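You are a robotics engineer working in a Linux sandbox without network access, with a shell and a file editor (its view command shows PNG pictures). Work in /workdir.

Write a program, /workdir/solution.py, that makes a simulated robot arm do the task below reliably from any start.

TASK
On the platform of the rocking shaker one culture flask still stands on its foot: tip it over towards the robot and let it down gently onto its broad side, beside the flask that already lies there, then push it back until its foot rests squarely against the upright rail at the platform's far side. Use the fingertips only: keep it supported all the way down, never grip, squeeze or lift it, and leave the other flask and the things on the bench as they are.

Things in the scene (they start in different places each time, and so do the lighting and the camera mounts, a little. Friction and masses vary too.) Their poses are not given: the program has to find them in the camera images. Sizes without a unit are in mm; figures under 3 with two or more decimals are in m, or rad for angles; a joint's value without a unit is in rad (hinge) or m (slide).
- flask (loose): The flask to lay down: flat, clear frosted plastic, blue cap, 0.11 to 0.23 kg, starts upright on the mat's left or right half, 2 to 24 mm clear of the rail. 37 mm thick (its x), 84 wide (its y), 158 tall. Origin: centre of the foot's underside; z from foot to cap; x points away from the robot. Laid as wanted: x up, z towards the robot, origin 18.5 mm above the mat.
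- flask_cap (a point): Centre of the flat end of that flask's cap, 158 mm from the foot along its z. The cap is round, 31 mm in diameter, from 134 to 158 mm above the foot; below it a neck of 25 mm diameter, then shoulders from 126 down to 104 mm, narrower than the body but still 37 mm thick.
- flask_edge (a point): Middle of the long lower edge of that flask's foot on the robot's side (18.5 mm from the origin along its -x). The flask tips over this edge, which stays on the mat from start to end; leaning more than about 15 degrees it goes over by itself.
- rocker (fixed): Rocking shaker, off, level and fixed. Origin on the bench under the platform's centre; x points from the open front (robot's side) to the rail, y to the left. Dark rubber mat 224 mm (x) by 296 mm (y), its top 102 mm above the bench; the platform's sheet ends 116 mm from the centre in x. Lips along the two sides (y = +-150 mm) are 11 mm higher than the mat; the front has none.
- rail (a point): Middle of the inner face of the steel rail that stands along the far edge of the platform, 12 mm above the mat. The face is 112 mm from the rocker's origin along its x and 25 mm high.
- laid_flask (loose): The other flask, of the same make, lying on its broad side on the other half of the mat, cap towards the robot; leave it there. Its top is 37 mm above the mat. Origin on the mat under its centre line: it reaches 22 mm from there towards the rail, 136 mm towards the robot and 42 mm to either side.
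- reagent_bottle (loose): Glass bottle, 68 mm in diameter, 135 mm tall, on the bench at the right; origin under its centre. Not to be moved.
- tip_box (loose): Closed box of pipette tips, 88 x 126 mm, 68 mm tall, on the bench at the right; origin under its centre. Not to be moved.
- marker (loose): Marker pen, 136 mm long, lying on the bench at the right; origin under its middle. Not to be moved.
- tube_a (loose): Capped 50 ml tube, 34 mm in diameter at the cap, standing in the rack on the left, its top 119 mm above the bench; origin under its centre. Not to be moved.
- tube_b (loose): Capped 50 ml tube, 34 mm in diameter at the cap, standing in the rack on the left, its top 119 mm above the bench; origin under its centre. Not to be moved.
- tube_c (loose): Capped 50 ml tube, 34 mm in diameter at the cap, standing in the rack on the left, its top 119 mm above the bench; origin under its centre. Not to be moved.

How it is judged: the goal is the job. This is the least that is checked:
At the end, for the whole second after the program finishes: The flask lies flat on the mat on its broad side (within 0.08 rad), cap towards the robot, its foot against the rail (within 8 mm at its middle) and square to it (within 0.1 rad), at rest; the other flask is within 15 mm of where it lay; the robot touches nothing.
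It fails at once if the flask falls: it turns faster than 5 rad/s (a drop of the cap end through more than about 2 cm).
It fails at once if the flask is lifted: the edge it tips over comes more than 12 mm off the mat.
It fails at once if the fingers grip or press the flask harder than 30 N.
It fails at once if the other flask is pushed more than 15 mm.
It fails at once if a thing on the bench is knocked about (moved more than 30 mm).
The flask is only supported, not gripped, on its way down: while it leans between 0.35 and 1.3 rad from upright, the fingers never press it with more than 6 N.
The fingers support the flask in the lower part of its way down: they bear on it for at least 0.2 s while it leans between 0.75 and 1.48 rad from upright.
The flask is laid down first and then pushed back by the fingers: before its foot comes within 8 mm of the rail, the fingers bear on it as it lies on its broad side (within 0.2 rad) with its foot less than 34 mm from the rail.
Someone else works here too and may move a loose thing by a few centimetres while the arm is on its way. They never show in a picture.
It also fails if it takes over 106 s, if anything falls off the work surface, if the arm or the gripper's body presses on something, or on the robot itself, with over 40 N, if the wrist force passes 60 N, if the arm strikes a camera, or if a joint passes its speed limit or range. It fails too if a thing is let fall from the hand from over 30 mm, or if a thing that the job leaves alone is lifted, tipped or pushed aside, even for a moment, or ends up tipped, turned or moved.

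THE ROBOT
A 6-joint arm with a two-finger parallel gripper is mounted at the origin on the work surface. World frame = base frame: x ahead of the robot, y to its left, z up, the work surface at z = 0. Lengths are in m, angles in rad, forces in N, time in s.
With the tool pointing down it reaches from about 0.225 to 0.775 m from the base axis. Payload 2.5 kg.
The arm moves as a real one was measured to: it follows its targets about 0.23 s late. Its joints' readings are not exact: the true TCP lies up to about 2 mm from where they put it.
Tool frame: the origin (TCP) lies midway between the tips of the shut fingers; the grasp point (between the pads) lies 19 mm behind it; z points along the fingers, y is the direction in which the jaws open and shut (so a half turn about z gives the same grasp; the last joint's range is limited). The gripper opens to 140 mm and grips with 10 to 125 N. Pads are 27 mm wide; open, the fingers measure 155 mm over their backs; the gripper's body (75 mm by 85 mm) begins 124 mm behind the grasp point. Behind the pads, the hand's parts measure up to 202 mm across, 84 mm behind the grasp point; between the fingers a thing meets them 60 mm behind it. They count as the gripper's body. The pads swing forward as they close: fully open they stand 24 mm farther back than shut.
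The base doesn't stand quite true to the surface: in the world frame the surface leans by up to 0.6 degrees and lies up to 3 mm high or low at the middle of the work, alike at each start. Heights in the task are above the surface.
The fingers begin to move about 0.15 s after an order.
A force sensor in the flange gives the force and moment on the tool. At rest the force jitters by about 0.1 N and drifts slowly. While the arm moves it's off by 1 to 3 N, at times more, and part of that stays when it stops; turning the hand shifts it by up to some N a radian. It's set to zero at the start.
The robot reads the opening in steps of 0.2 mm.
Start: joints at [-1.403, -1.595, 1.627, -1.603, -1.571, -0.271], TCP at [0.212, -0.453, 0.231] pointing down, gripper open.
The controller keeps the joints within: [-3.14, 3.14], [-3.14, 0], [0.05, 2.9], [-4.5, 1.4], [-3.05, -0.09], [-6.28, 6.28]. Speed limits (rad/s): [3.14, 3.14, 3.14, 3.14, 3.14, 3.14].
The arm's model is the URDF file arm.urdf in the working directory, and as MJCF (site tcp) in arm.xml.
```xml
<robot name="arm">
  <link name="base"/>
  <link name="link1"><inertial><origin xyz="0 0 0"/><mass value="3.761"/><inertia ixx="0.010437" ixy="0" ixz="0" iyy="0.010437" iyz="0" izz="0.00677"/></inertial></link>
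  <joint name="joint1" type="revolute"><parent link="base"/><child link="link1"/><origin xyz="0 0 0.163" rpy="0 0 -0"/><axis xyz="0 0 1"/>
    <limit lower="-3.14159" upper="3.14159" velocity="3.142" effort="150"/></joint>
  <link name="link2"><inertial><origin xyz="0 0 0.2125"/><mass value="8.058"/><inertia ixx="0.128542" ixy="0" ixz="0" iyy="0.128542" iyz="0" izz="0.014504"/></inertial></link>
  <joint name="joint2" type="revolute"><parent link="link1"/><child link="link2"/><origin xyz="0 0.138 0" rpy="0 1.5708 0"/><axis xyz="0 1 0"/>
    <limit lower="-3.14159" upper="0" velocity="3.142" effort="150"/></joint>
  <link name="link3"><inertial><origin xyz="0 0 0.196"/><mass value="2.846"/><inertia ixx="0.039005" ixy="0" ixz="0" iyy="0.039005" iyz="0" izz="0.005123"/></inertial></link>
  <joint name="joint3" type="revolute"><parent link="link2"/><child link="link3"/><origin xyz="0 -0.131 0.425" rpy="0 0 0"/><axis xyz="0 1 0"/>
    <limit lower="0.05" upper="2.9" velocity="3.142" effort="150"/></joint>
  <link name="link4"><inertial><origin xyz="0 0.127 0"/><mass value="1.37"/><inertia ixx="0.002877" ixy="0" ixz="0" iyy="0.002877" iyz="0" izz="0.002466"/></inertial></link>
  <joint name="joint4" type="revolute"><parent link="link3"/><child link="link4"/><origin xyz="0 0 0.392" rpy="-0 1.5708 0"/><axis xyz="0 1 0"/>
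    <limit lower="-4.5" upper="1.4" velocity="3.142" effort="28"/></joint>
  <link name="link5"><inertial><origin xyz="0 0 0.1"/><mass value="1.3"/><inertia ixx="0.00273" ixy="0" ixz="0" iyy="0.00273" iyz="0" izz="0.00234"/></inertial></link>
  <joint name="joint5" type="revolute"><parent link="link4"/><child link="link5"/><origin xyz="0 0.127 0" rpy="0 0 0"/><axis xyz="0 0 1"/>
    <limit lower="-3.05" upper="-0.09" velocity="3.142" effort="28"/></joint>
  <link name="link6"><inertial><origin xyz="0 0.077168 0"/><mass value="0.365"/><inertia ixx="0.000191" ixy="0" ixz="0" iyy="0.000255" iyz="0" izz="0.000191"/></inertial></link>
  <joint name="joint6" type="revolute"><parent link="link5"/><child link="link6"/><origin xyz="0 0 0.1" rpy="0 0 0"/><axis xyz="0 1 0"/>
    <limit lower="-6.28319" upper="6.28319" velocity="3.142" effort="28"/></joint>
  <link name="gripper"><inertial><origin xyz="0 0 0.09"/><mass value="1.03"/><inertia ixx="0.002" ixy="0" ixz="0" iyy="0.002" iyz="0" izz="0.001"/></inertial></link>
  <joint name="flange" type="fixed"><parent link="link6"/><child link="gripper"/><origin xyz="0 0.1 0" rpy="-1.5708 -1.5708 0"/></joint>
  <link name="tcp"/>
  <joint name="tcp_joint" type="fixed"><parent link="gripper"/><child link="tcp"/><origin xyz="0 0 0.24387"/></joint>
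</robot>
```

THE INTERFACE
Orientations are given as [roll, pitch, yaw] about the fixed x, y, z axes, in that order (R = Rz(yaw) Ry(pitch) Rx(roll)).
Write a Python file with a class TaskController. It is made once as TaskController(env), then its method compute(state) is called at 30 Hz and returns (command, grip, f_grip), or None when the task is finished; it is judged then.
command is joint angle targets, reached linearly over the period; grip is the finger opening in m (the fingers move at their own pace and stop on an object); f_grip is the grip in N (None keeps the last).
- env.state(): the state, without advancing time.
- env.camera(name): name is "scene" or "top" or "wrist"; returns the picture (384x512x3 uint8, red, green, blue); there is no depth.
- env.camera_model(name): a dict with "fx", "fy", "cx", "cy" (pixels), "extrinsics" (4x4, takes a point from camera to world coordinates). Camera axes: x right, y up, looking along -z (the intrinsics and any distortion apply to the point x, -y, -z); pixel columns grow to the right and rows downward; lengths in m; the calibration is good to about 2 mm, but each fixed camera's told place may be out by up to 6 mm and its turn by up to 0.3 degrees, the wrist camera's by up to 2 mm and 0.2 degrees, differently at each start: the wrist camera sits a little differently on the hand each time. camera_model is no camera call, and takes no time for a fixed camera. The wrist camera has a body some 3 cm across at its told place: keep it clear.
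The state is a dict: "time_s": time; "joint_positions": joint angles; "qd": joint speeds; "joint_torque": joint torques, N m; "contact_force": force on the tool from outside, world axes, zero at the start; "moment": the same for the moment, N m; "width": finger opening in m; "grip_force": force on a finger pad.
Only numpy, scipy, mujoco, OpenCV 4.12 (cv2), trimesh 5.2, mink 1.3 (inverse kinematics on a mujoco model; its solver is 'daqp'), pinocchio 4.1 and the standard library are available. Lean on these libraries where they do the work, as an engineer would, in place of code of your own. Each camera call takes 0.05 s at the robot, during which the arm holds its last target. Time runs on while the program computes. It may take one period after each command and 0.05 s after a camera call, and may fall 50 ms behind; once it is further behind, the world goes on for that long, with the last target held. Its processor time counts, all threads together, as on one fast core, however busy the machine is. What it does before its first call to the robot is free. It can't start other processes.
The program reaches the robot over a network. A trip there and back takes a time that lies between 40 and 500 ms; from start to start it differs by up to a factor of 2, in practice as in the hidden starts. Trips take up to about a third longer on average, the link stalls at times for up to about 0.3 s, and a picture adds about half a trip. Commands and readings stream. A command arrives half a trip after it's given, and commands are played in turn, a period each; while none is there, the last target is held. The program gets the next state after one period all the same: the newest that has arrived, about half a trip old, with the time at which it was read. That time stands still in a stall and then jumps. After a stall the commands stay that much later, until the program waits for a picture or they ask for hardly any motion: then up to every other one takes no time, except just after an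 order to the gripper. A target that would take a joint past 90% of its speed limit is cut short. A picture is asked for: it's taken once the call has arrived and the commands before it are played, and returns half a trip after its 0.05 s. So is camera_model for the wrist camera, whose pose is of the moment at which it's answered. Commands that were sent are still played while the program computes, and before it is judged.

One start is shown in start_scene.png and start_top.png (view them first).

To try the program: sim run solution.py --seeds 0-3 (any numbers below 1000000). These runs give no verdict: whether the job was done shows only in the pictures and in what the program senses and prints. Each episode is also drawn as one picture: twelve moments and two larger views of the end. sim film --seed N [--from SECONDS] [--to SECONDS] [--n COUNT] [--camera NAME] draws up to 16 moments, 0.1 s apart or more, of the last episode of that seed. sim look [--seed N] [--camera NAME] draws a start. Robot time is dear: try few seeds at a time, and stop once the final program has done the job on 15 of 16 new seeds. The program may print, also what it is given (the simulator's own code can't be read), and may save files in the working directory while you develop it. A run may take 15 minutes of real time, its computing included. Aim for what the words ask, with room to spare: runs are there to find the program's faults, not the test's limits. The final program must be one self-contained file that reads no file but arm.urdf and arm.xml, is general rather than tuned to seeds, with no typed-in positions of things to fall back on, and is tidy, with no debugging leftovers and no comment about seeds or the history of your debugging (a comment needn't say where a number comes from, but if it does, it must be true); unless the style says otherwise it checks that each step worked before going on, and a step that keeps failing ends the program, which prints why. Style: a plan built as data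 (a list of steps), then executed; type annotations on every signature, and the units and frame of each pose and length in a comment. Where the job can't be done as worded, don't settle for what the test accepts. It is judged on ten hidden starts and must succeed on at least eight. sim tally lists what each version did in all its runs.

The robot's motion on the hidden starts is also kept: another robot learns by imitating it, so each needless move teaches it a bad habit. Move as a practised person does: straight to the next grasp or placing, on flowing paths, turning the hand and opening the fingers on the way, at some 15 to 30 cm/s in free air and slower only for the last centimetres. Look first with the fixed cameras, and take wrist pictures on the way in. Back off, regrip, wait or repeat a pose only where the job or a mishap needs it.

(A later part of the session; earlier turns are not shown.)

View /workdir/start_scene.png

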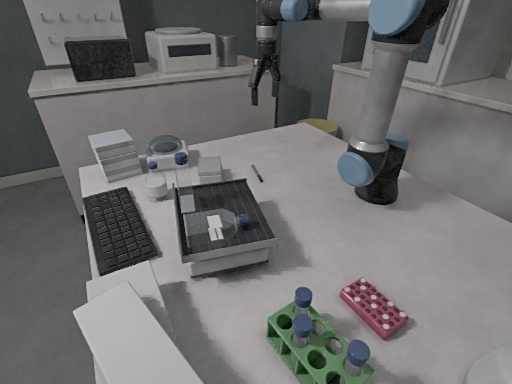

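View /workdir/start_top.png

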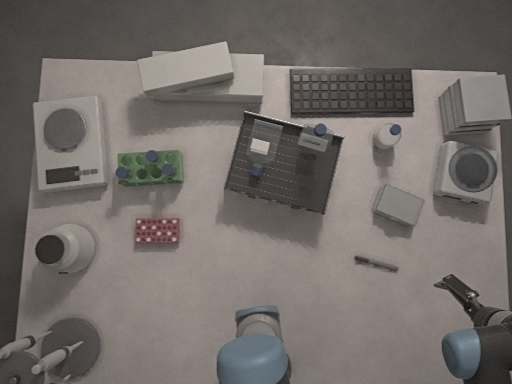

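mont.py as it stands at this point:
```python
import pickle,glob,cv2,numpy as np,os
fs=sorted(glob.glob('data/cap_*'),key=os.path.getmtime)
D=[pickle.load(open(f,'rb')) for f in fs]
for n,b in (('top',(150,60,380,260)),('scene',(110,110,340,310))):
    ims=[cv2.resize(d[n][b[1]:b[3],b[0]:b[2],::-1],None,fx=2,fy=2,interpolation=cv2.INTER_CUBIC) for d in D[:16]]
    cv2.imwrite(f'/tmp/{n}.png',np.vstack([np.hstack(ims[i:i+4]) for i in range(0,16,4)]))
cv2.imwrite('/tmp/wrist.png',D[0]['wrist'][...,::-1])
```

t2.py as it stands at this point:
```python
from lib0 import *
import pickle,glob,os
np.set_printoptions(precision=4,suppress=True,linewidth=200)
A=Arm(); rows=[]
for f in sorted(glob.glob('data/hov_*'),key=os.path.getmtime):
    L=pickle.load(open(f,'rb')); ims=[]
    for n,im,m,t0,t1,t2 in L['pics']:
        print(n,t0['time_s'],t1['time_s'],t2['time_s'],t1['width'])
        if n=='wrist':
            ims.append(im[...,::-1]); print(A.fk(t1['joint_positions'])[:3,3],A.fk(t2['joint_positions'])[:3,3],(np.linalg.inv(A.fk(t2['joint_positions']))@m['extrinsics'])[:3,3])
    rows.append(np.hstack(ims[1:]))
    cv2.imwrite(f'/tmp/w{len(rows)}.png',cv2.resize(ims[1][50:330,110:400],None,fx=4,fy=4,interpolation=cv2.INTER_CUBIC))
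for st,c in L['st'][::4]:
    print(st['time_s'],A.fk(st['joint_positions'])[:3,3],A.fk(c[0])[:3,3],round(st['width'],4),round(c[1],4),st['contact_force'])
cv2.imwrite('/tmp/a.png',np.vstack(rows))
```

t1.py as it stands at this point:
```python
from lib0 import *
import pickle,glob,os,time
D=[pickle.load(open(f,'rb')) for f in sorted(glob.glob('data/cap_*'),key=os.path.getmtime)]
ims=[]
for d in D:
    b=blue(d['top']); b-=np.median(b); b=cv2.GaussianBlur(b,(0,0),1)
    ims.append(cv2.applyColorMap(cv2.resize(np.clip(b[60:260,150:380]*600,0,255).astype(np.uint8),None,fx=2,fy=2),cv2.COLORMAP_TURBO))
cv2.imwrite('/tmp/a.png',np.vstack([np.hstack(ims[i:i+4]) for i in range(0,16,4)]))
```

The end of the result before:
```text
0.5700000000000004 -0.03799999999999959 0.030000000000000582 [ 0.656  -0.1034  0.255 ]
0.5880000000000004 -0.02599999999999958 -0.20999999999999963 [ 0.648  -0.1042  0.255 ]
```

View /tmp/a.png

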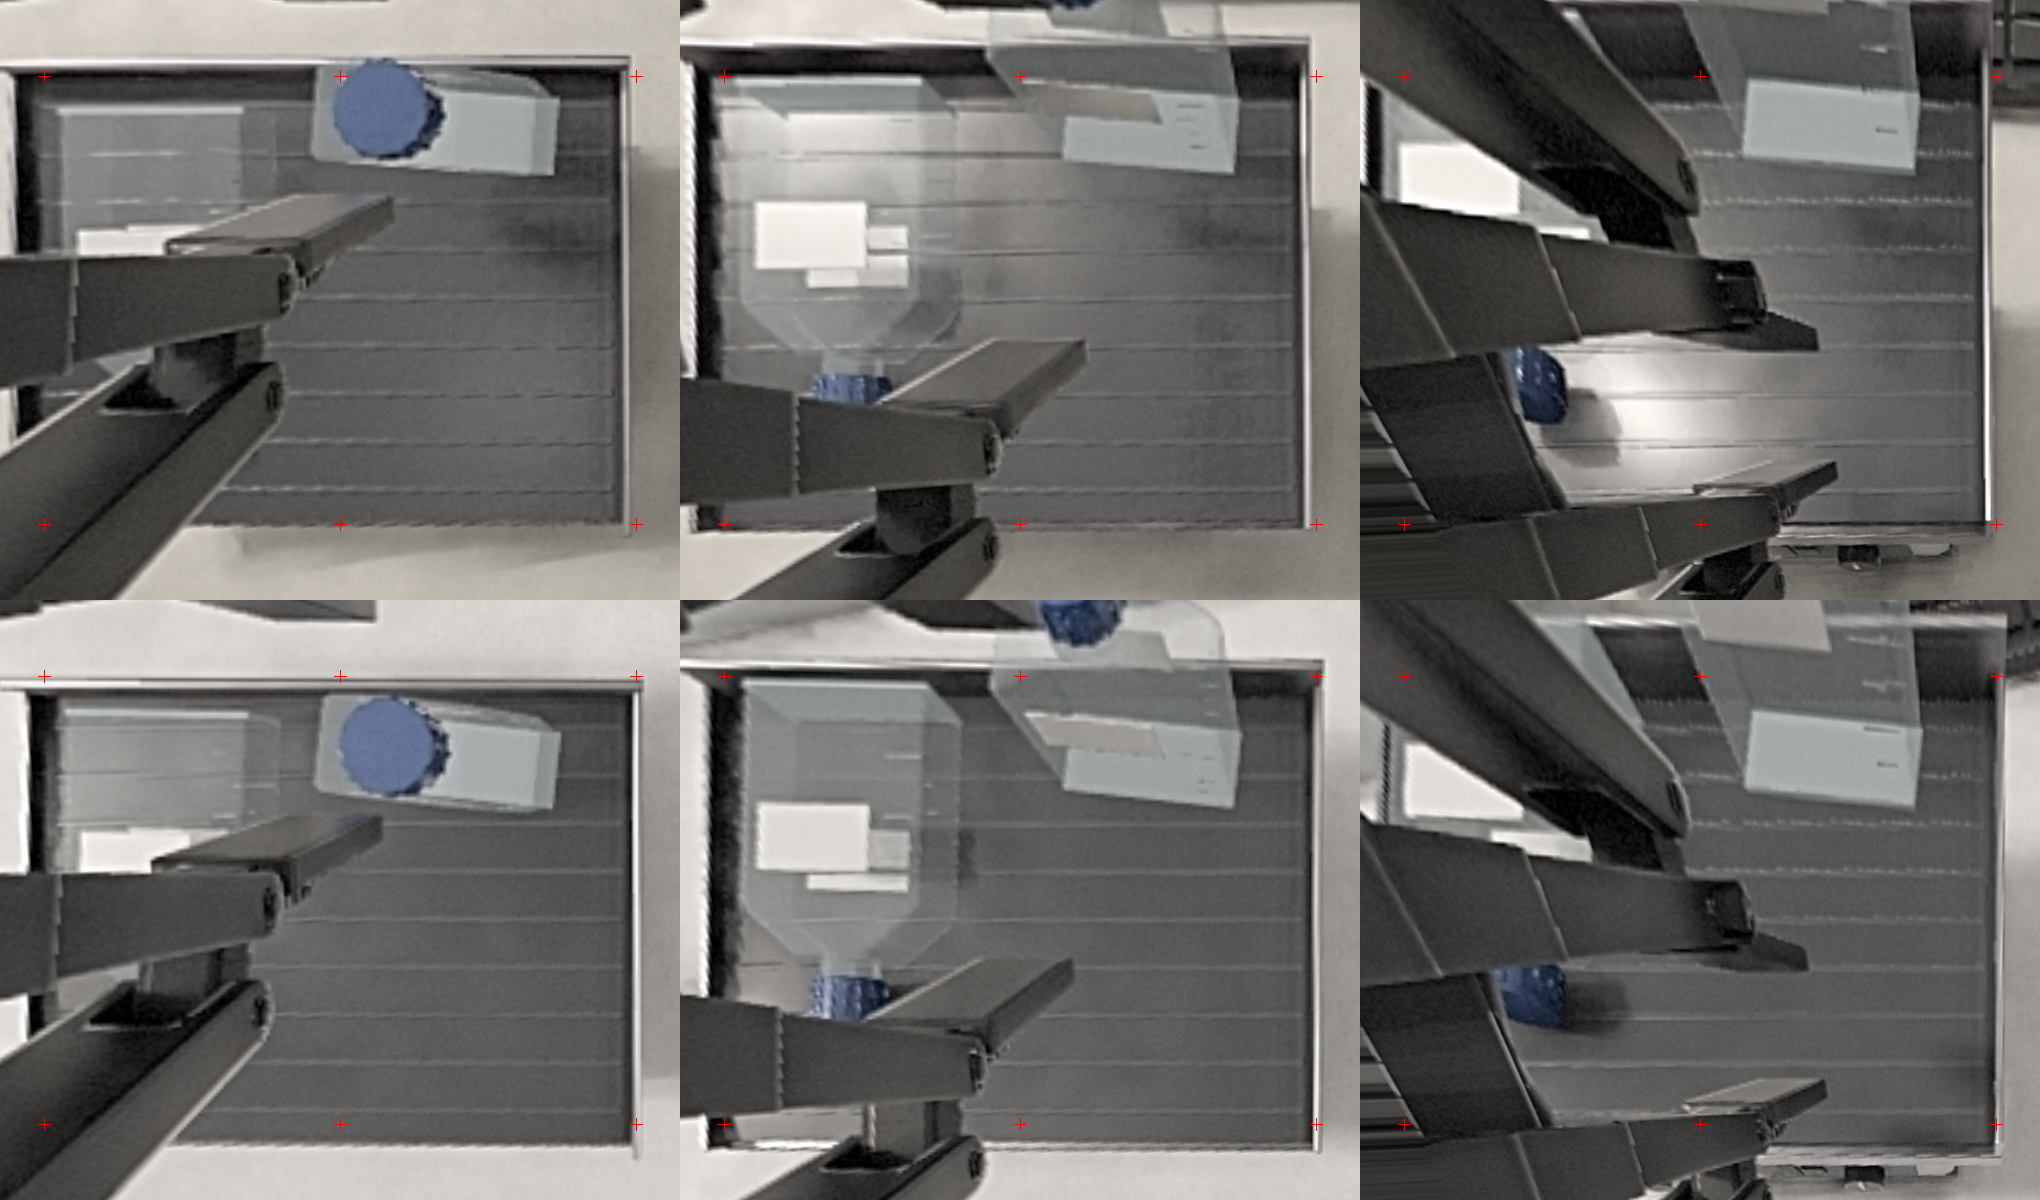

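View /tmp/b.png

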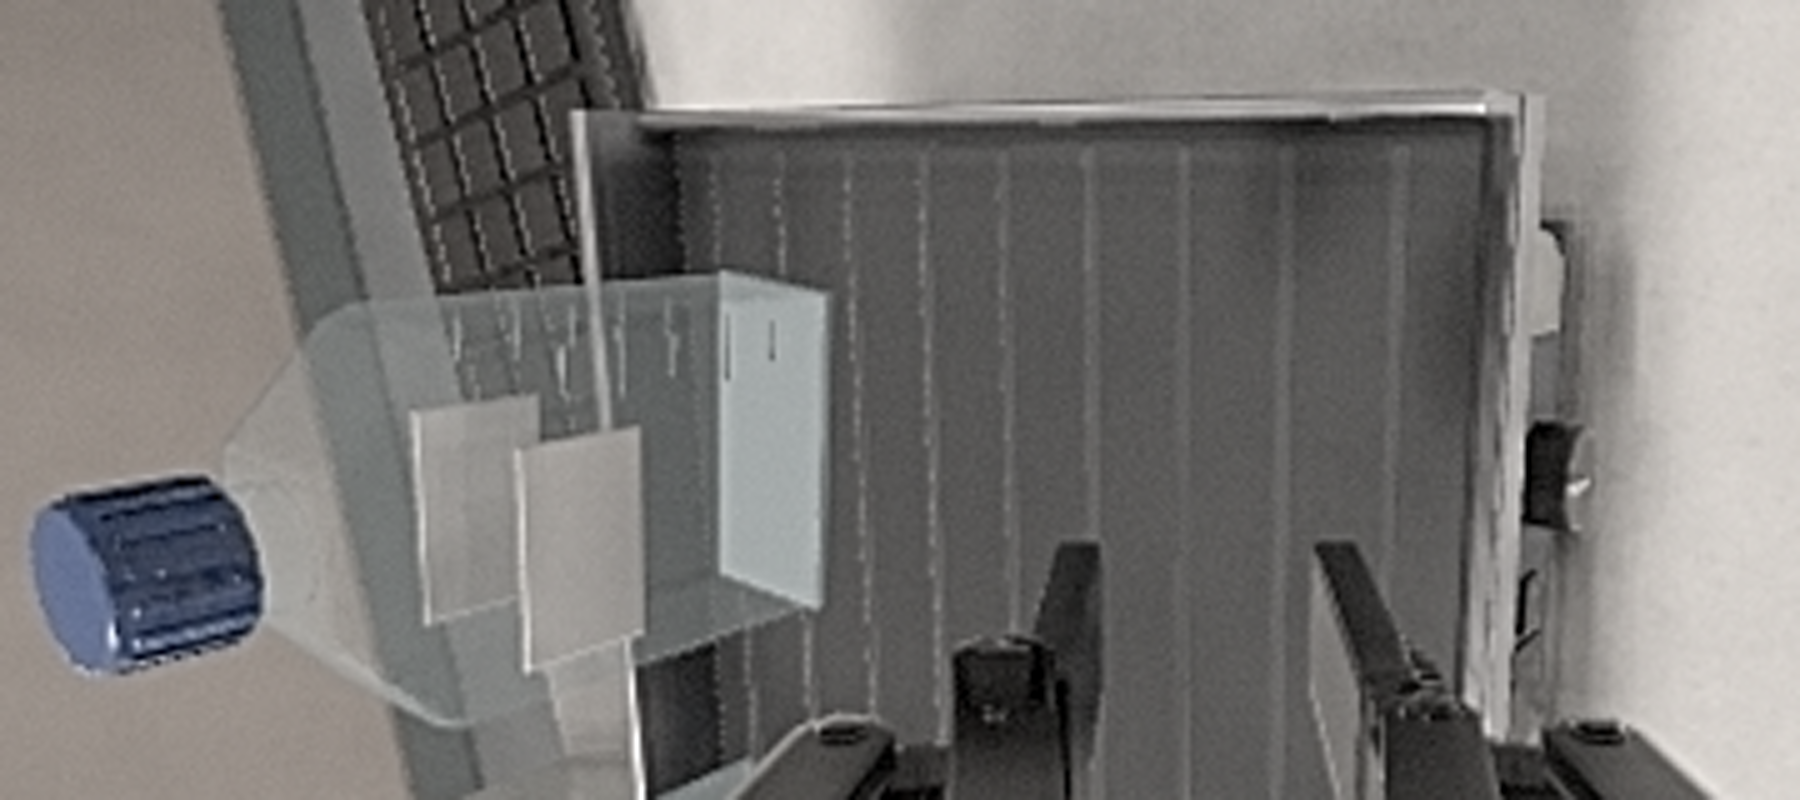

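```bash
cd /workdir; cat > solution.py <<'E'
"""Tip the standing culture flask over, let it down on a fingertip and push it to the rail.

The open jaws straddle the cap without touching it. The far finger tips the flask past its balance,
the near finger carries the cap down along its arc, slips out just above the mat and then pushes
the cap's flat end until the foot meets the rail.

Units are m, rad, s and N. Poses are in the world (robot base) frame unless a comment names another.
"""
from __future__ import annotations

import itertools
from dataclasses import dataclass
from typing import Any, Callable, Generator, NamedTuple, Optional, Sequence

import cv2
import mink
import mujoco
import numpy as np
from scipy import ndimage
from scipy.spatial.transform import Rotation

Array = np.ndarray
Command = tuple[Array, float, float]  # joint targets (rad), opening (m), grip (N)
Motion = Generator[Command, None, None]

PERIOD = 1 / 30  # s

# Rocker frame (m): origin on the mat's top at its centre, x towards the rail, y to the left.
MAT_HEIGHT = 0.102  # above the bench
SHEET_X, LIP_Y, LIP_HEIGHT = 0.116, 0.150, 0.011
RAIL_X, RAIL_HEIGHT = 0.112, 0.025
RIB_X = 0.024 * np.arange(-4, 5)  # the ribs that run across the mat

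# Flask (m). Its frame, standing or laid, has its origin on the mat, x towards the rail and z up:
# under the foot's centre while it stands, under the cap's flat end once it lies.
THICK, WIDE, TALL = 0.037, 0.084, 0.158
BODY_TALL, CAP_RADIUS, CAP_LONG = 0.104, 0.0155, 0.024

# Gripper (m).
PAD_THICK, PAD_WIDE = 0.0075, 0.027
LINK_LONG, LINK_SHUT = 0.100, -0.005  # a pad's swinging link, and how far out it leans when shut
GRIP_FORCE = 10.0  # N, the least there is; the jaws never shut on anything


class StepFailed(Exception):
    """A step did not have the effect it was meant to have."""


class Place(NamedTuple):
    """An upright frame in the world: its origin (m) and its turn about z (rad)."""
    x: float
    y: float
    z: float
    yaw: float

    def to_world(self, points: Any) -> Array:
        """Points (..., 3) in m, from this frame to the world."""
        return np.asarray(points) @ about_z(self.yaw).T + self[:3]

    def to_local(self, points: Any) -> Array:
        """Points (..., 3) in m, from the world to this frame."""
        return (np.asarray(points) - self[:3]) @ about_z(self.yaw)


def about_z(yaw: float) -> Array:
    """Rotation matrix for a turn (rad) about z."""
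    return Rotation.from_euler("z", yaw).as_matrix()


def grid(xs: Any, ys: Any, z: float) -> Array:
    """Level grid of points (len(xs), len(ys), 3), in the units and frame of its arguments."""
    return np.stack(np.broadcast_arrays(np.asarray(xs)[:, None], np.asarray(ys)[None], z), -1)


# ---------------------------------------------------------------------------------------- vision

class View:
    """A picture and the camera that took it."""

    def __init__(self, picture: Array, model: dict, pose: Array) -> None:
        """pose (4x4, m) takes points from the camera's frame to the world."""
        colour = picture.astype(np.float32)
        self.pose = np.asarray(pose)
        self.focal = np.array([model["fx"], -model["fy"]])  # pixels
        self.centre = np.array([model["cx"], model["cy"]])  # pixels
        self.shade = cv2.GaussianBlur(np.log(colour.mean(2) + 20), (0, 0), 0.7)
        blue = (colour[..., 2] - colour[..., 0]) / (colour[..., 2] + colour[..., 0] + 20)
        self.blue = cv2.GaussianBlur(blue - np.median(blue), (0, 0), 0.7)
        self.clear = np.zeros(picture.shape[:2], np.float32)  # 1 where the hand hides nothing
        self.clear[1:-1, 1:-1] = 1

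    def project(self, points: Array) -> Array:
        """Pixels (..., 2) of world points (..., 3) in m."""
        local = (points - self.pose[:3, 3]) @ self.pose[:3, :3]
        return self.centre + self.focal * local[..., :2] / -local[..., 2:]

    def sample(self, layer: Array, points: Array) -> Array:
        """Values of a layer of the picture at world points (n, ..., 3) in m."""
        pixels = self.project(points).astype(np.float32).reshape(len(points), -1, 2)
        values = cv2.remap(layer, pixels, None, cv2.INTER_LINEAR, borderMode=cv2.BORDER_REPLICATE)
        return values.reshape(points.shape[:-1])

    def hide(self, points: Array) -> None:
        """Mark as hidden whatever lies behind the convex hull of world points (n, 3) in m."""
        cv2.fillConvexPoly(self.clear, cv2.convexHull(self.project(points).round().astype(np.int32)), 0)


def placed(model: Array, places: Array) -> Array:
    """Model points (..., 3) put at each of n places (x, y, z, yaw): world points (n, ..., 3) in m."""
    turns = Rotation.from_rotvec(places[:, 3:] * [0, 0, 1]).as_matrix()
    points = model.reshape(-1, 3) @ turns.transpose(0, 2, 1) + places[:, None, :3]
    return points.reshape(len(places), *model.shape)


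def search(score: Callable[[Array], Array], start: Place, reach: Sequence[float],
           counts: Sequence[int]) -> tuple[Place, float]:
    """The best-scoring place within reach (m, m, m, rad) of start, by ever finer grids."""
    best, span, top = np.array(start), np.array(reach), 0.0
    for _ in range(6):
        axes = [np.linspace(-s, s, n) if n > 1 else [0.0] for s, n in zip(span, counts)]
        places = best + np.array(list(itertools.product(*axes)))
        scores = score(places)
        best, top = places[scores.argmax()], float(scores.max())
        span = span / np.maximum(np.array(counts) - 1, 1) * (1.0 if max(counts) == 3 else 1.2)
        counts = [min(n, 3) for n in counts]
    return Place(*best), top


def edge(start: Sequence[float], end: Sequence[float], across: Sequence[float], pieces: int) -> Array:
    """Pairs of points on either side of a straight edge: (pieces, 4, 2, 3), in m."""
    line = np.linspace(start, end, 4 * pieces + 2)[1:-1].reshape(pieces, 4, 1, 3)
    return line + np.array([np.negative(across), across])


def steps_across(view: View, layer: Array, edges: Array, places: Array) -> Array:
    """For each place, the mean step in a layer across each piece of edge; 0 where it is hidden."""
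    values = view.sample(layer, placed(edges, places))
    seen = view.sample(view.clear, placed(edges, np.median(places, 0)[None])).min((2, 3))
    return (values[..., 1] - values[..., 0]).mean(2) * seen


def soften(values: Array, scale: float) -> Array:
    """Compress large values, so that one strong edge does not outvote many faint ones."""
    return np.arcsinh(values / scale)


def platform_outline(margin: float) -> Array:
    """Edge pairs margin (m) inside and outside the platform's outline, in the rocker's frame."""
    x, y = SHEET_X, LIP_Y + 0.001
    return np.concatenate([
        edge((x, -y, RAIL_HEIGHT), (x, y, RAIL_HEIGHT), (margin, 0, 0), 6),
        edge((-x, -y, 0), (-x, y, 0), (-margin, 0, 0), 6),
        edge((-x, y, LIP_HEIGHT), (x, y, LIP_HEIGHT), (0, margin, 0), 5),
        edge((-x, -y, LIP_HEIGHT), (x, -y, LIP_HEIGHT), (0, -margin, 0), 5)])


def fit_platform(view: View, start: Place, reach: float, margin: float) -> tuple[Place, float]:
    """Fit the dark platform's outline within reach (m) of start; also gives the mean contrast."""
    edges = platform_outline(margin)
    return search(lambda places: soften(steps_across(view, view.shade, edges, places), 0.2).mean(1),
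                  start, (reach, reach, 0, 0.04), (7, 7, 1, 5))


def find_rocker(view: View) -> Place:
    """Search the whole work area in the top picture for a dark rectangle of the platform's size."""
    cell = 0.008  # m
    points = grid(np.arange(0.15, 0.9, cell), np.arange(-0.55, 0.55, cell), MAT_HEIGHT)
    shade = view.sample(view.shade, points)
    window = grid(cell * np.arange(-26, 27), cell * np.arange(-26, 27), 0.0)
    matches = []
    for yaw in np.arange(-0.72, 0.73, 0.06):
        outside = (np.abs(window @ about_z(yaw))[..., :2] - (SHEET_X, LIP_Y)).max(2)
        ring = np.sign(outside) * (np.abs(outside) < 2 * cell)
        ring = ring / np.where(ring > 0, (ring > 0).sum(), (ring < 0).sum())
        match = cv2.filter2D(shade, -1, ring)
        matches.append((match.max(), Place(*points.reshape(-1, 3)[match.argmax()], yaw)))
    rocker, contrast = fit_platform(view, max(matches)[1], 0.012, 0.005)
    if contrast < 0.5:
        raise StepFailed("the rocker's platform is not in the top picture")
    return rocker


def refine_rocker(view: View, start: Place) -> Place:
    """Fit the platform's outline in a wrist picture, then the mat's ribs, whose pitch gives its height."""
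    rough, _ = fit_platform(view, start, 0.015, 0.004)
    ribs = np.concatenate([edge((x, -0.135, 0), (x, 0.135, 0), (0.0025, 0, 0), 6) for x in RIB_X])
    middles = ribs.mean(2, keepdims=True)
    flanks = [np.concatenate([ribs[:, :, side:side + 1], middles], 2) for side in (0, 1)]

    def score(places: Array) -> Array:
        ridge = sum(steps_across(view, view.shade, flank, places) for flank in flanks)
        return soften(np.abs(ridge), 0.04).mean(1)

    return search(score, rough, (0.005, 0, 0.006, 0.015), (9, 1, 5, 5))[0]


def find_cap(view: View, points: Array) -> Array:
    """The centre (world, m) of the blue cap-sized patch on a level 2 mm grid of world points."""
    blue = ndimage.gaussian_filter(view.sample(view.blue, points) * view.sample(view.clear, points), 2)
    peak = np.unravel_index(blue.argmax(), blue.shape)
    patches, _ = ndimage.label(blue > 0.6 * blue[peak])
    patch = patches == patches[peak]
    if blue[peak] < 0.06 or not 60 < patch.sum() < 500:
        raise StepFailed("the flask's cap is not where it should be")
    return points[patch].mean(0)


def find_standing_cap(view: View, rocker: Place) -> Array:
    """The middle (world, m) of the cap of a flask that stands on the mat's far half."""
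    return find_cap(view, rocker.to_world(
        grid(np.arange(0.01, 0.13, 0.002), np.arange(-0.14, 0.14, 0.002), TALL - CAP_LONG / 2)))


def circle(radius: float, margin: float) -> Array:
    """Edge pairs margin (m) inside and outside a level circle (m) about the origin: (12, 4, 2, 3)."""
    angles = np.linspace(0, 2 * np.pi, 48, endpoint=False).reshape(12, 4, 1)
    radii = radius + np.array([-margin, margin])
    return np.stack([radii * np.cos(angles), radii * np.sin(angles), 0 * radii * angles], -1)


def fit_edges(view: View, edges: Array, start: Place, reach: Sequence[float],
              counts: Sequence[int]) -> tuple[Place, float]:
    """Fit edges of either contrast; also gives the mean contrast across them."""
    def score(places: Array) -> Array:
        steps = np.hypot(steps_across(view, view.shade, edges, places),
                         2 * steps_across(view, view.blue, edges, places))
        return soften(steps, 0.05).mean(1)

    return search(score, start, reach, counts)


def fit_standing_flask(view: View, rocker: Place) -> Place:
    """The standing flask: its position from the cap's rim, its turn from the foot's outline."""
    x, y, _ = find_standing_cap(view, rocker)
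    rim = circle(CAP_RADIUS, 0.001) + (0, 0, TALL)
    cap, _ = fit_edges(view, rim, Place(x, y, rocker.z, rocker.yaw), (0.004, 0.004, 0, 0), (9, 9, 1, 1))
    view.hide(cap.to_world(np.concatenate([circle(CAP_RADIUS + 0.002, 0).reshape(-1, 3) + (0, 0, z)
                                           for z in (TALL - CAP_LONG, TALL)])))
    a, b, margin = THICK / 2, WIDE / 2, 0.0015
    outline = np.concatenate([edge((s * a, -b, 0), (s * a, b, 0), (margin, 0, 0), 5) for s in (-1, 1)]
                             + [edge((-a, s * b, 0), (a, s * b, 0), (0, margin, 0), 2) for s in (-1, 1)])
    foot, contrast = fit_edges(view, outline, cap, (0.004, 0.004, 0, 0.4), (7, 7, 1, 27))
    print('foot-cap', np.subtract(foot, cap), contrast)
    if contrast < 0.5:
        raise StepFailed("the flask's foot cannot be made out")
    return cap._replace(yaw=foot.yaw)


# ---------------------------------------------------------------------------------------- motion

class Hand(NamedTuple):
    """The hand's pose, told by its near fingertip: the one on the robot's side.

    x, y, z: middle of that tip's inner edge (world, m). yaw: heading from the near finger to the
    far one (rad). tilt: how far the fingers lean from straight down towards that heading (rad).
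    opening: between the pads (m).
    """
    x: float
    y: float
    z: float
    yaw: float
    tilt: float
    opening: float


def tip_in_tool(opening: float) -> Array:
    """The near fingertip in the tool frame (m) at an opening (m); the pads swing back as they open."""
    swing = np.sqrt(LINK_LONG ** 2 - LINK_SHUT ** 2) - np.sqrt(LINK_LONG ** 2 - (LINK_SHUT + opening / 2) ** 2)
    return np.array([0, opening / 2, -swing])


TOOL_DOWN = np.array([[0, -1, 0], [-1, 0, 0], [0, 0, -1.0]])  # tool axes at yaw 0 and tilt 0


class Arm:
    """Kinematics between joint angles and hand poses."""

    def __init__(self) -> None:
        self.configuration = mink.Configuration(mujoco.MjModel.from_xml_path("arm.xml"))
        self.task = mink.FrameTask("tcp", "site", position_cost=1.0, orientation_cost=1.0)

    def tool(self, joints: Array) -> Array:
        """The tool frame in the world (4x4, m)."""
        self.configuration.update(np.asarray(joints))
        return self.configuration.get_transform_frame_to_world("tcp", "site").as_matrix()

    def hand(self, joints: Array, opening: float) -> Hand:
        """The hand's pose at joint angles (rad) and an opening (m)."""
        tool = self.tool(joints)
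        yaw, pitch, _ = Rotation.from_matrix(tool[:3, :3] @ TOOL_DOWN.T).as_euler("ZYX")
        return Hand(*(tool[:3, 3] + tool[:3, :3] @ tip_in_tool(opening)), yaw, -pitch, opening)

    def solve(self, hand: Hand, near: Array) -> Array:
        """Joint angles (rad), close to near, for a hand pose."""
        turn = Rotation.from_euler("ZY", [hand.yaw, -hand.tilt]).as_matrix() @ TOOL_DOWN
        tcp = np.array(hand[:3]) - turn @ tip_in_tool(hand.opening)
        self.task.set_target(mink.SE3.from_rotation_and_translation(mink.SO3.from_matrix(turn), tcp))
        self.configuration.update(near)
        for _ in range(2):
            self.configuration.integrate_inplace(mink.solve_ik(self.configuration, [self.task], 1.0, "daqp"), 1.0)
        return self.configuration.q


Leg = tuple[Hand, float]  # a waypoint and the fingertip's speed (m/s) on the way to it


def flowing(start: Hand, legs: Sequence[Leg], blend: float) -> list[Hand]:
    """One pose per period through the waypoints, with corners and ends rounded over blend (s)."""
    poses = np.array([start] + [hand for hand, _ in legs])
    change = np.diff(poses, axis=0)
    durations = np.max([np.linalg.norm(change[:, :3], axis=1) / [speed for _, speed in legs],
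                        np.abs(change[:, 3:5]).max(1) / 1.0,  # rad/s of the hand's turning
                        np.abs(change[:, 5]) / 0.1], axis=0)  # m/s of the jaws
    knots = np.concatenate([[0], np.cumsum(durations)])
    times = np.arange(-blend / 2, knots[-1] + blend / 2 + PERIOD, PERIOD)
    path = np.stack([np.interp(times, knots, column) for column in poses.T], 1)
    window = np.hanning(2 * int(blend / 2 / PERIOD) + 3)[1:-1]
    return [Hand(*row) for row in ndimage.convolve1d(path, window / window.sum(), axis=0, mode="nearest")]


def hand_at(place: Place, point: Sequence[float], tilt: float, opening: float) -> Hand:
    """The hand heading along a place's x, its near fingertip at a point (m) in that place's frame."""
    return Hand(*place.to_world(point), place.yaw, tilt, opening)


def hide_hand(view: View, tool: Array, opening: float) -> None:
    """Mark in a wrist picture what the fingers and the palm hide; tool is the tool frame (4x4, m)."""
    _, inner, tip = tip_in_tool(opening)
    half = PAD_WIDE / 2 + 0.003

    def section(y_from: float, y_to: float, z: float, x: float) -> list[tuple[float, float, float]]:
        return list(itertools.product((-x, x), (y_from, y_to), (z,)))  # tool frame, m

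    knuckle = section(inner - 0.003, inner + 0.04, tip - 0.065, half + 0.005)
    parts = [section(inner - 0.003, inner + PAD_THICK + 0.003, tip + 0.002, half)
             + section(inner - 0.003, inner + 0.02, tip - 0.065, half),
             knuckle + section(0.0, 0.07, -0.15, 0.025),
             section(0.0, 0.05, -0.14, 0.04) + section(0.0, 0.05, -0.16, 0.04)]
    for part, side in itertools.product(parts, (1, -1)):
        view.hide((np.array(part) * (1, side, 1)) @ tool[:3, :3].T + tool[:3, 3])
E
cat > t4.py <<'E'
from solution import *
import pickle,glob,os,time
cv2.setNumThreads(1)
np.set_printoptions(precision=4,suppress=True,linewidth=200)
for f in sorted(glob.glob('data/cap_*'),key=os.path.getmtime):
    d=pickle.load(open(f,'rb')); t=time.process_time(); v=View(d['top'],d['top_m'],d['top_m']['extrinsics']); r=find_rocker(v); c=find_standing_cap(v,r)
    print(np.array(r),r.to_local(c),fit_platform(v,r,.002,.005)[1],time.process_time()-t)
A=Arm(); ims=[]
for f in sorted(glob.glob('data/hov_*'),key=os.path.getmtime):
    L=pickle.load(open(f,'rb')); V=[View(p[1],p[2],p[2]['extrinsics']) for p in L['pics']]
    r0=find_rocker(V[0]); print('top',np.array(r0),find_standing_cap(V[0],r0)); row=[]
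    for i in (2,5,6):
        st=L['pics'][i][5]; v=V[i]; hide_hand(v,A.tool(st['joint_positions']),st['width']); t=time.process_time()
        r=refine_rocker(v,r0); print(np.array(fit_platform(v,r0,.015,.004)[0]),np.array(r))
        try: fl=fit_standing_flask(v,r); print('  flask',np.array(fl),time.process_time()-t)
        except StepFailed as e: print(e)
        im=L['pics'][i][1][...,::-1].copy(); im[v.clear==0,2]=150; row.append(im)
    ims.append(np.hstack(row))
cv2.imwrite('/tmp/a.png',np.vstack(ims))
E
OMP_NUM_THREADS=1 python t4.py
```

View /tmp/a.png

```text
[0.5831 0.0629 0.102  0.2275] [ 0.0841 -0.0745  0.146 ] 1.6959220170974731 0.35567993
[ 0.5997 -0.0258  0.102  -0.2502] [ 0.0839 -0.064   0.146 ] 1.6096229553222656 0.332586289
[ 0.5681 -0.0346  0.102   0.0393] [ 0.0867 -0.0732  0.146 ] 1.7309036254882812 0.33002827300000015
[ 0.6029  0.0374  0.102  -0.12  ] [0.0712 0.0658 0.146 ] 1.8038017749786377 0.29815151000000006
[ 0.6051  0.0005  0.102  -0.2162] [ 0.0871 -0.0665  0.146 ] 1.4899882078170776 0.24763380000000002
[ 0.5847 -0.0221  0.102  -0.2022] [ 0.0789 -0.0688  0.146 ] 1.806331992149353 0.24859027699999992
[ 0.5921  0.0474  0.102  -0.1332] [ 0.0857 -0.0697  0.146 ] 1.7946925163269043 0.24386680900000002
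[ 0.5894 -0.0206  0.102  -0.0615] [0.0868 0.0709 0.146 ] 1.443796992301941 0.248196042
[0.5813 0.0549 0.102  0.1408] [0.0849 0.0671 0.146 ] 1.4963340759277344 0.2498533070000004
[ 0.6125 -0.023   0.102   0.1283] [0.0832 0.0742 0.146 ] 1.6111149787902832 0.25529753799999977
[ 0.5638 -0.0008  0.102  -0.2385] [0.0726 0.0765 0.146 ] 1.384645938873291 0.25394428699999994
[ 0.6099 -0.0344  0.102  -0.1792] [ 0.0836 -0.0648  0.146 ] 1.5110303163528442 0.25171440399999945
[ 0.5794  0.0558  0.102  -0.165 ] [ 0.0837 -0.0645  0.146 ] 1.3528621196746826 0.2518497740000001
[ 0.6131  0.0465  0.102  -0.1177] [ 0.0854 -0.0651  0.146 ] 1.583840250968933 0.24780640100000006
[ 0.6028 -0.0125  0.102   0.1755] [0.0818 0.0702 0.146 ] 1.439966082572937 0.25079325899999994
[ 0.6     0.0408  0.102  -0.2282] [0.079  0.0631 0.146 ] 1.2302131652832031 0.2549472600000007
top [ 0.5681 -0.0346  0.102   0.0393] [ 0.6576 -0.1044  0.248 ]
[ 0.5704 -0.03    0.102   0.035 ] [ 0.5718 -0.03    0.1006  0.0294]
foot-cap [-0.0008 -0.0011  0.     -0.0562] 1.743494987487793
  flask [ 0.6568 -0.1005  0.1006 -0.0268] 0.15344652500000056
[ 0.5726 -0.0281  0.102   0.0175] [ 0.5689 -0.0281  0.0994  0.0308]
foot-cap [ 0.0014  0.0002  0.     -0.0877] 2.301018238067627
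  flask [ 0.6578 -0.1006  0.0994 -0.0569] 0.17768670600000025
[ 0.5644 -0.0309  0.102   0.048 ] [ 0.5694 -0.0309  0.1021  0.0463]
foot-cap [ 0.0055  0.0013  0.     -0.1181] 2.0215439796447754
  flask [ 0.6528 -0.1025  0.1021 -0.0718] 0.13625771500000017
top [ 0.5847 -0.0221  0.102  -0.2022] [ 0.6482 -0.1054  0.248 ]
[ 0.5798 -0.0209  0.102  -0.2112] [ 0.5795 -0.0209  0.1006 -0.2101]
foot-cap [-0.0003  0.0003  0.     -0.1115] 1.4302407503128052
  flask [ 0.6423 -0.1058  0.1006 -0.3217] 0.14026825799999987
[ 0.5767 -0.0206  0.102  -0.2057] [ 0.5797 -0.0206  0.0994 -0.2082]
foot-cap [ 0.0007  0.      0.     -0.1096] 2.3995254039764404
  flask [ 0.6429 -0.1051  0.0994 -0.3178] 0.1314940870000001
[ 0.5743 -0.0212  0.102  -0.206 ] [ 0.5801 -0.0212  0.1021 -0.2188]
the flask's cap is not where it should be
```

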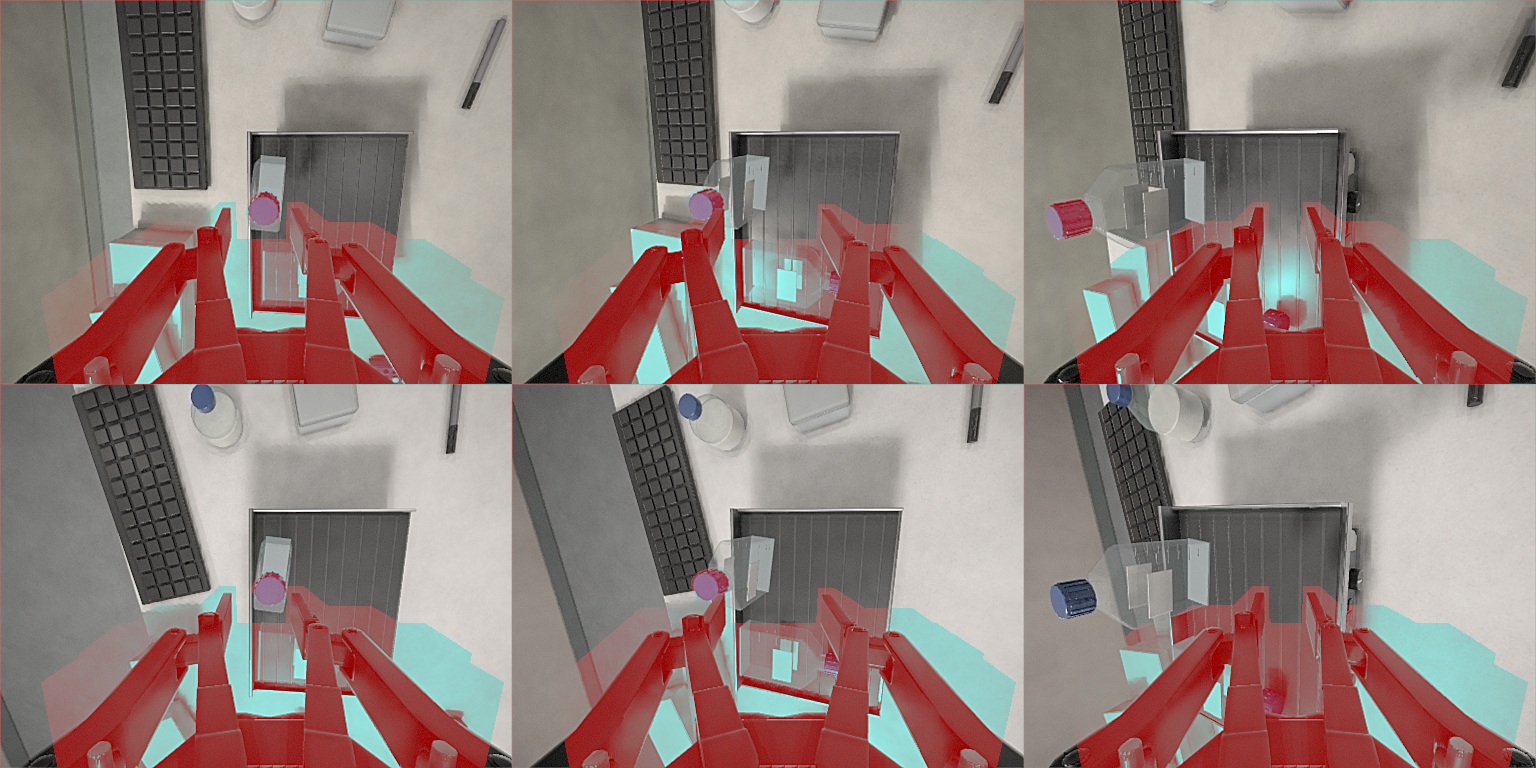

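```bash
cd /workdir; python - <<'E'
s=open('solution.py').read()
a=s.index('    best, span, top = np.array(start)'); b=s.index('def edge(')
s=s[:a]+'''    def offsets(spans: Array, sizes: Sequence[int]) -> Array:
        return np.array(list(itertools.product(
            *[np.linspace(-s, s, n) if n > 1 else [0.0] for s, n in zip(spans, sizes)])))

    places = start + offsets(np.array(reach), counts)
    best = places[score(places).argmax()]
    around = offsets(np.array(reach) / np.maximum(np.array(counts) - 1, 1), np.minimum(counts, 3))
    for shrink in (1, 1, 1, 0.5, 0.5, 0.5, 0.25, 0.25, 0.25, 0.125, 0.125):
        scores = score(best + shrink * around)
        best = best + shrink * around[scores.argmax()]
    return Place(*best), float(scores.max())


'''+s[b:]
s=s.replace('''             knuckle + section(0.0, 0.07, -0.15, 0.025),
             section(0.0, 0.05, -0.14, 0.04) + section(0.0, 0.05, -0.16, 0.04)]''','''             knuckle + section(0.006, 0.075, -0.15, 0.02),
             section(0.0, 0.05, -0.15, 0.018) + section(0.0, 0.05, -0.15, -0.0)]''').replace(" + section(0.0, 0.05, -0.15, -0.0)","").replace("inner + 0.04, tip - 0.065","inner + 0.032, tip - 0.065")
s+='''

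# ------------------------------------------------------------------------------------------ task

FREE_SPEED = 0.28  # m/s
LOOK_ABOVE, LOOK_BEFORE = 0.045, 0.015  # m, of the jaws' middle from the cap's top for the close look
LOOK_TILT, LOOK_OPENING = 0.15, 0.085  # rad, m
STRADDLE_OPENING, TIP_OPENING, LOW_OPENING = 0.046, 0.038, 0.100  # m
FIRST_TILT, LOW_TILT = 0.12, 0.50  # rad, of the hand at the top and at the bottom of the arc
FIRST_DEPTH, LOW_DEPTH = 0.016, 0.009  # m, from the near fingertip up its pad to the cap's rim
MAT_CLEARANCE = 0.003  # m, under the near fingertip at its lowest
PUSH_GAP = 0.008  # m, between the fingertip and the cap's end before the push


@dataclass(frozen=True)
class Step:
    """One entry of the plan: a motion, then a check that raises StepFailed if it did not work."""
    name: str
    move: Callable[[], Motion]
    check: Callable[[], None]
    tries: int = 1


def carrying(flask: Place, lean: float, last_lean: float) -> Hand:
    """The hand whose near pad bears the cap's rim while the flask leans (rad) over its near edge."""
    share = lean / last_lean
    tilt = FIRST_TILT + (LOW_TILT - FIRST_TILT) * share
    depth = FIRST_DEPTH + (LOW_DEPTH - FIRST_DEPTH) * share
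    rim = Rotation.from_euler("y", -lean).apply([THICK / 2 - CAP_RADIUS, 0, TALL]) - (THICK / 2, 0, 0)
    opening = np.interp(lean, [0.45, last_lean], [TIP_OPENING, LOW_OPENING])
    return hand_at(flask, rim + depth * np.array([np.sin(tilt), 0, -np.cos(tilt)]), tilt, opening)


class TaskController:
    """Runs the plan, one command per call of compute."""

    def __init__(self, env: Any) -> None:
        cv2.setNumThreads(1)
        self.env, self.arm = env, Arm()
        self.state = env.state()
        self.joints = np.array(self.state["joint_positions"])  # rad, as last commanded
        self.hand = self.arm.hand(self.joints, self.state["width"])  # as last commanded
        self.wrist_model = env.camera_model("wrist")
        self.mount = np.linalg.inv(self.arm.tool(self.joints)) @ self.wrist_model["extrinsics"]  # camera to tool
        self.commands = self.run()

    def compute(self, state: dict) -> Optional[Command]:
        self.state = state
        return next(self.commands, None)

    def follow(self, path: Sequence[Hand]) -> Motion:
        for hand in path:
            self.hand, self.joints = hand, self.arm.solve(hand, self.joints)
            yield self.joints, hand.opening, GRIP_FORCE

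    def hold(self, duration: float) -> Motion:
        yield from self.follow([self.hand] * round(duration / PERIOD))

    def top_view(self) -> View:
        model = self.env.camera_model("top")
        return View(self.env.camera("top"), model, model["extrinsics"])

    def wrist_view(self) -> View:
        picture = self.env.camera("wrist")
        self.state = self.env.state()
        tool = self.arm.tool(self.state["joint_positions"])
        view = View(picture, self.wrist_model, tool @ self.mount)
        hide_hand(view, tool, self.state["width"])
        return view

    def survey(self) -> None:
        view = self.top_view()
        self.rocker = find_rocker(view)
        x, y, _ = find_standing_cap(view, self.rocker)
        self.flask = self.rocker._replace(x=x, y=y)

    def approach(self) -> Motion:
        half = LOOK_OPENING / 2
        look = hand_at(self.flask, (-LOOK_BEFORE - half, 0, TALL + LOOK_ABOVE - half * np.sin(LOOK_TILT)),
                       LOOK_TILT, LOOK_OPENING)
        start, end = np.array(self.hand), np.array(look)
        rise = np.array([0, 0, max(end[2] - start[2], 0), 0, 0, 0])
        legs = [(Hand(*(start + (end - start) * s + rise * s * (1 - s) * 1.3)), FREE_SPEED)
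                for s in np.linspace(0.1, 1, 10)]
        yield from self.follow(flowing(self.hand, legs, 0.8))
        yield from self.hold(0.15)

    def locate(self) -> None:
        view = self.wrist_view()
        self.rocker = refine_rocker(view, self.rocker)
        self.flask = fit_standing_flask(view, self.rocker)

    def let_down(self) -> Motion:
        low = MAT_CLEARANCE + PAD_THICK * np.sin(LOW_TILT)  # m, of the tip's inner edge above the mat
        last_lean = float(np.arccos((low + LOW_DEPTH * np.cos(LOW_TILT) - (THICK / 2 - CAP_RADIUS)) / TALL))
        near = -STRADDLE_OPENING / 2
        legs = [(hand_at(self.flask, (near - 0.002, 0, TALL + 0.012), FIRST_TILT, STRADDLE_OPENING + 0.004), 0.1),
                (hand_at(self.flask, (near + 0.002, 0, TALL - FIRST_DEPTH), FIRST_TILT, STRADDLE_OPENING), 0.07)]
        for lean in np.linspace(0.1, last_lean, 30):
            speed = np.interp(lean, [0.35, 0.6, 1.2, last_lean], [0.05, 0.12, 0.12, 0.03])
            legs.append((carrying(self.flask, lean, last_lean), speed))
        self.laid = Place(*self.flask.to_world((-THICK / 2 - TALL, 0, 0)), self.flask.yaw)
        legs += [(hand_at(self.laid, (-0.005, 0, low), LOW_TILT, LOW_OPENING), 0.015),
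                 (hand_at(self.laid, (-PUSH_GAP, 0, THICK / 2), LOW_TILT, LOW_OPENING), 0.04)]
        yield from self.follow(flowing(self.hand, legs, 0.35))
        yield from self.hold(0.15)
'''
open('solution.py','w').write(s)
E
OMP_NUM_THREADS=1 python t4.py | tail -19
cat > exp1.txt <<'E'

import pickle
class Env:
    def __init__(s,e): s.e=e; s.pics=[]
    def state(s): return s.e.state()
    def camera_model(s,n): return s.e.camera_model(n)
    def camera(s,n):
        im=s.e.camera(n); s.pics.append((n,im,None if n=='wrist' else s.e.camera_model(n),s.e.state())); return im
Base=TaskController
class TaskController(Base):
    def __init__(s,env):
        s.log=[]; s.tag=''; super().__init__(Env(env))
    def compute(s,st):
        c=super().compute(st); s.log.append((s.tag,st,s.hand))
        if c is None: pickle.dump(dict(log=s.log,pics=s.env.pics,wm=s.wrist_model,mount=s.mount,rocker=tuple(s.rocker),flask=tuple(s.flask)) | dict(log=[(a,b,tuple(h)) for a,b,h in s.log]),open(f'data/exp_{int(s.env.pics[0][2]["extrinsics"][0][3]*1e7)}.pkl','wb'))
        return c
    def creep(s,d,n,lim):
        yield from s.hold(.8); f0=np.mean([l[1]['contact_force'] for l in s.log[-5:]],0)
        for _ in range(n):
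            if np.linalg.norm(s.state['contact_force']-f0)>lim: break
            yield from s.follow([Hand(*(np.array(s.hand)+np.r_[d,0,0,0]))])
        yield from s.hold(.8)
    def run(s):
        s.survey(); print(s.rocker,s.flask); s.tag='app'
        yield from s.approach(); s.locate(); print(s.rocker,s.flask); s.tag='down'
        yield from s.let_down(); s.wrist_view(); s.env.camera('scene'); s.tag='push'
        y=s.rocker.to_local(s.flask[:3])[1]
        yield from s.follow(flowing(s.hand,[(hand_at(s.laid,(0,0,THICK/2),LOW_TILT,LOW_OPENING),.04),(hand_at(s.rocker,(RAIL_X-TALL-.006,y,THICK/2),LOW_TILT,LOW_OPENING),.05)],.3))
        s.wrist_view(); s.tag='rail'
        yield from s.creep(about_z(s.rocker.yaw)@[.0001,0,0],120,7); s.wrist_view(); s.tag='back'
        yield from s.follow(flowing(s.hand,[(hand_at(s.rocker,(-.08,y,.01),LOW_TILT,LOW_OPENING),.06)],.3)); s.tag='mat'
        yield from s.creep([0,0,-.00007],150,6); s.tag='up'
        yield from s.follow(flowing(s.hand,[(hand_at(s.rocker,(-.08,y,.08),LOW_TILT,LOW_OPENING),.15)],.3))
        yield from s.hold(.2); s.wrist_view(); s.top_view()
E
cat solution.py exp1.txt > exp.py; sim run exp.py --seeds 2-3
```

```text
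top [ 0.5683 -0.0345  0.102   0.0425] [ 0.6573 -0.1045  0.248 ]
[ 0.5698 -0.0301  0.102   0.035 ] [ 0.5714 -0.0301  0.1009  0.0345]
foot-cap [-0.0007 -0.001   0.     -0.0577] 1.745997428894043
  flask [ 0.6567 -0.1006  0.1009 -0.0232] 0.24175164099999957
[ 0.5708 -0.0301  0.102   0.035 ] [ 0.5715 -0.0301  0.0996  0.0355]
foot-cap [ 0.0012  0.      0.     -0.0962] 2.304518938064575
  flask [ 0.6579 -0.1005  0.0996 -0.0607] 0.17655806899999948
[ 0.5645 -0.0311  0.102   0.045 ] [ 0.5688 -0.0311  0.1024  0.0516]
foot-cap [ 0.0076  0.0014  0.     -0.0846] 2.4248251914978027
  flask [ 0.652  -0.1028  0.1024 -0.0331] 0.15739578600000037
top [ 0.5848 -0.0222  0.102  -0.2062] [ 0.6484 -0.1052  0.248 ]
[ 0.5791 -0.0219  0.102  -0.2112] [ 0.5806 -0.0219  0.1028 -0.222 ]
foot-cap [ 0.0002  0.0019  0.     -0.1   ] 1.4395452737808228
  flask [ 0.6417 -0.1076  0.1028 -0.322 ] 0.15013164299999993
[ 0.5769 -0.0213  0.102  -0.2112] [ 0.5796 -0.0213  0.0992 -0.2089]
foot-cap [ 0.0007  0.0001  0.     -0.1096] 2.3903872966766357
  flask [ 0.6431 -0.1051  0.0992 -0.3185] 0.2170221630000002
[ 0.5741 -0.021   0.102  -0.205 ] [ 0.579  -0.021   0.1024 -0.2102]
the flask's cap is not where it should be
seed 2: ran (26.31 s, 0.18 s of it while the program computed)
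  peaks (forces smoothed over 0.04 s; joint_speed as a share of its limit): {'wrist_N': 32.95, 'joint_speed': 0.26}
  printed:
    Place(x=np.float64(0.5845000000000005), y=np.float64(-0.022249999999999576), z=np.float64(0.102), yaw=np.float64(-0.20624999999999954)) Place(x=np.float64(0.6485193643799914), y=np.float64(-0.10537389868491563), z=np.float64(0.102), yaw=np.float64(-0.20624999999999954))
    foot-cap [-0.00108333  0.00066667  0.         -0.10769231] 1.9401875734329224
    Place(x=np.float64(0.5803593750000005), y=np.float64(-0.020687499999999574), z=np.float64(0.102), yaw=np.float64(-0.2053124999999996)) Place(x=np.float64(0.6440737974489225), y=np.float64(-0.10508556867023118), z=np.float64(0.102), yaw=np.float64(-0.31300480769230726))
seed 3: ran (25.76 s, 0.16 s of it while the program computed)
  peaks (forces smoothed over 0.04 s; joint_speed as a share of its limit): {'wrist_N': 27.15, 'joint_speed': 0.22}
  printed:
    Place(x=np.float64(0.5680000000000004), y=np.float64(-0.03449999999999959), z=np.float64(0.102), yaw=np.float64(0.04250000000000072)) Place(x=np.float64(0.6574543112806296), y=np.float64(-0.10467119672553193), z=np.float64(0.102), yaw=np.float64(0.04250000000000072))
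    foot-cap [ 0.00125     0.00241667  0.         -0.07115385] 1.9422996044158936
    Place(x=np.float64(0.5719843750000003), y=np.float64(-0.026999999999999583), z=np.float64(0.1089375), yaw=np.float64(0.032343750000000705)) Place(x=np.float64(0.6557780631854434), y=np.float64(-0.10393748864084865), z=np.float64(0.1089375), yaw=np.float64(-0.03881009615384545))
seed 2 drawn, picture: /workdir/pics/film_20_2.png
seed 3 drawn, picture: /workdir/pics/film_20_3.png
2 run
```

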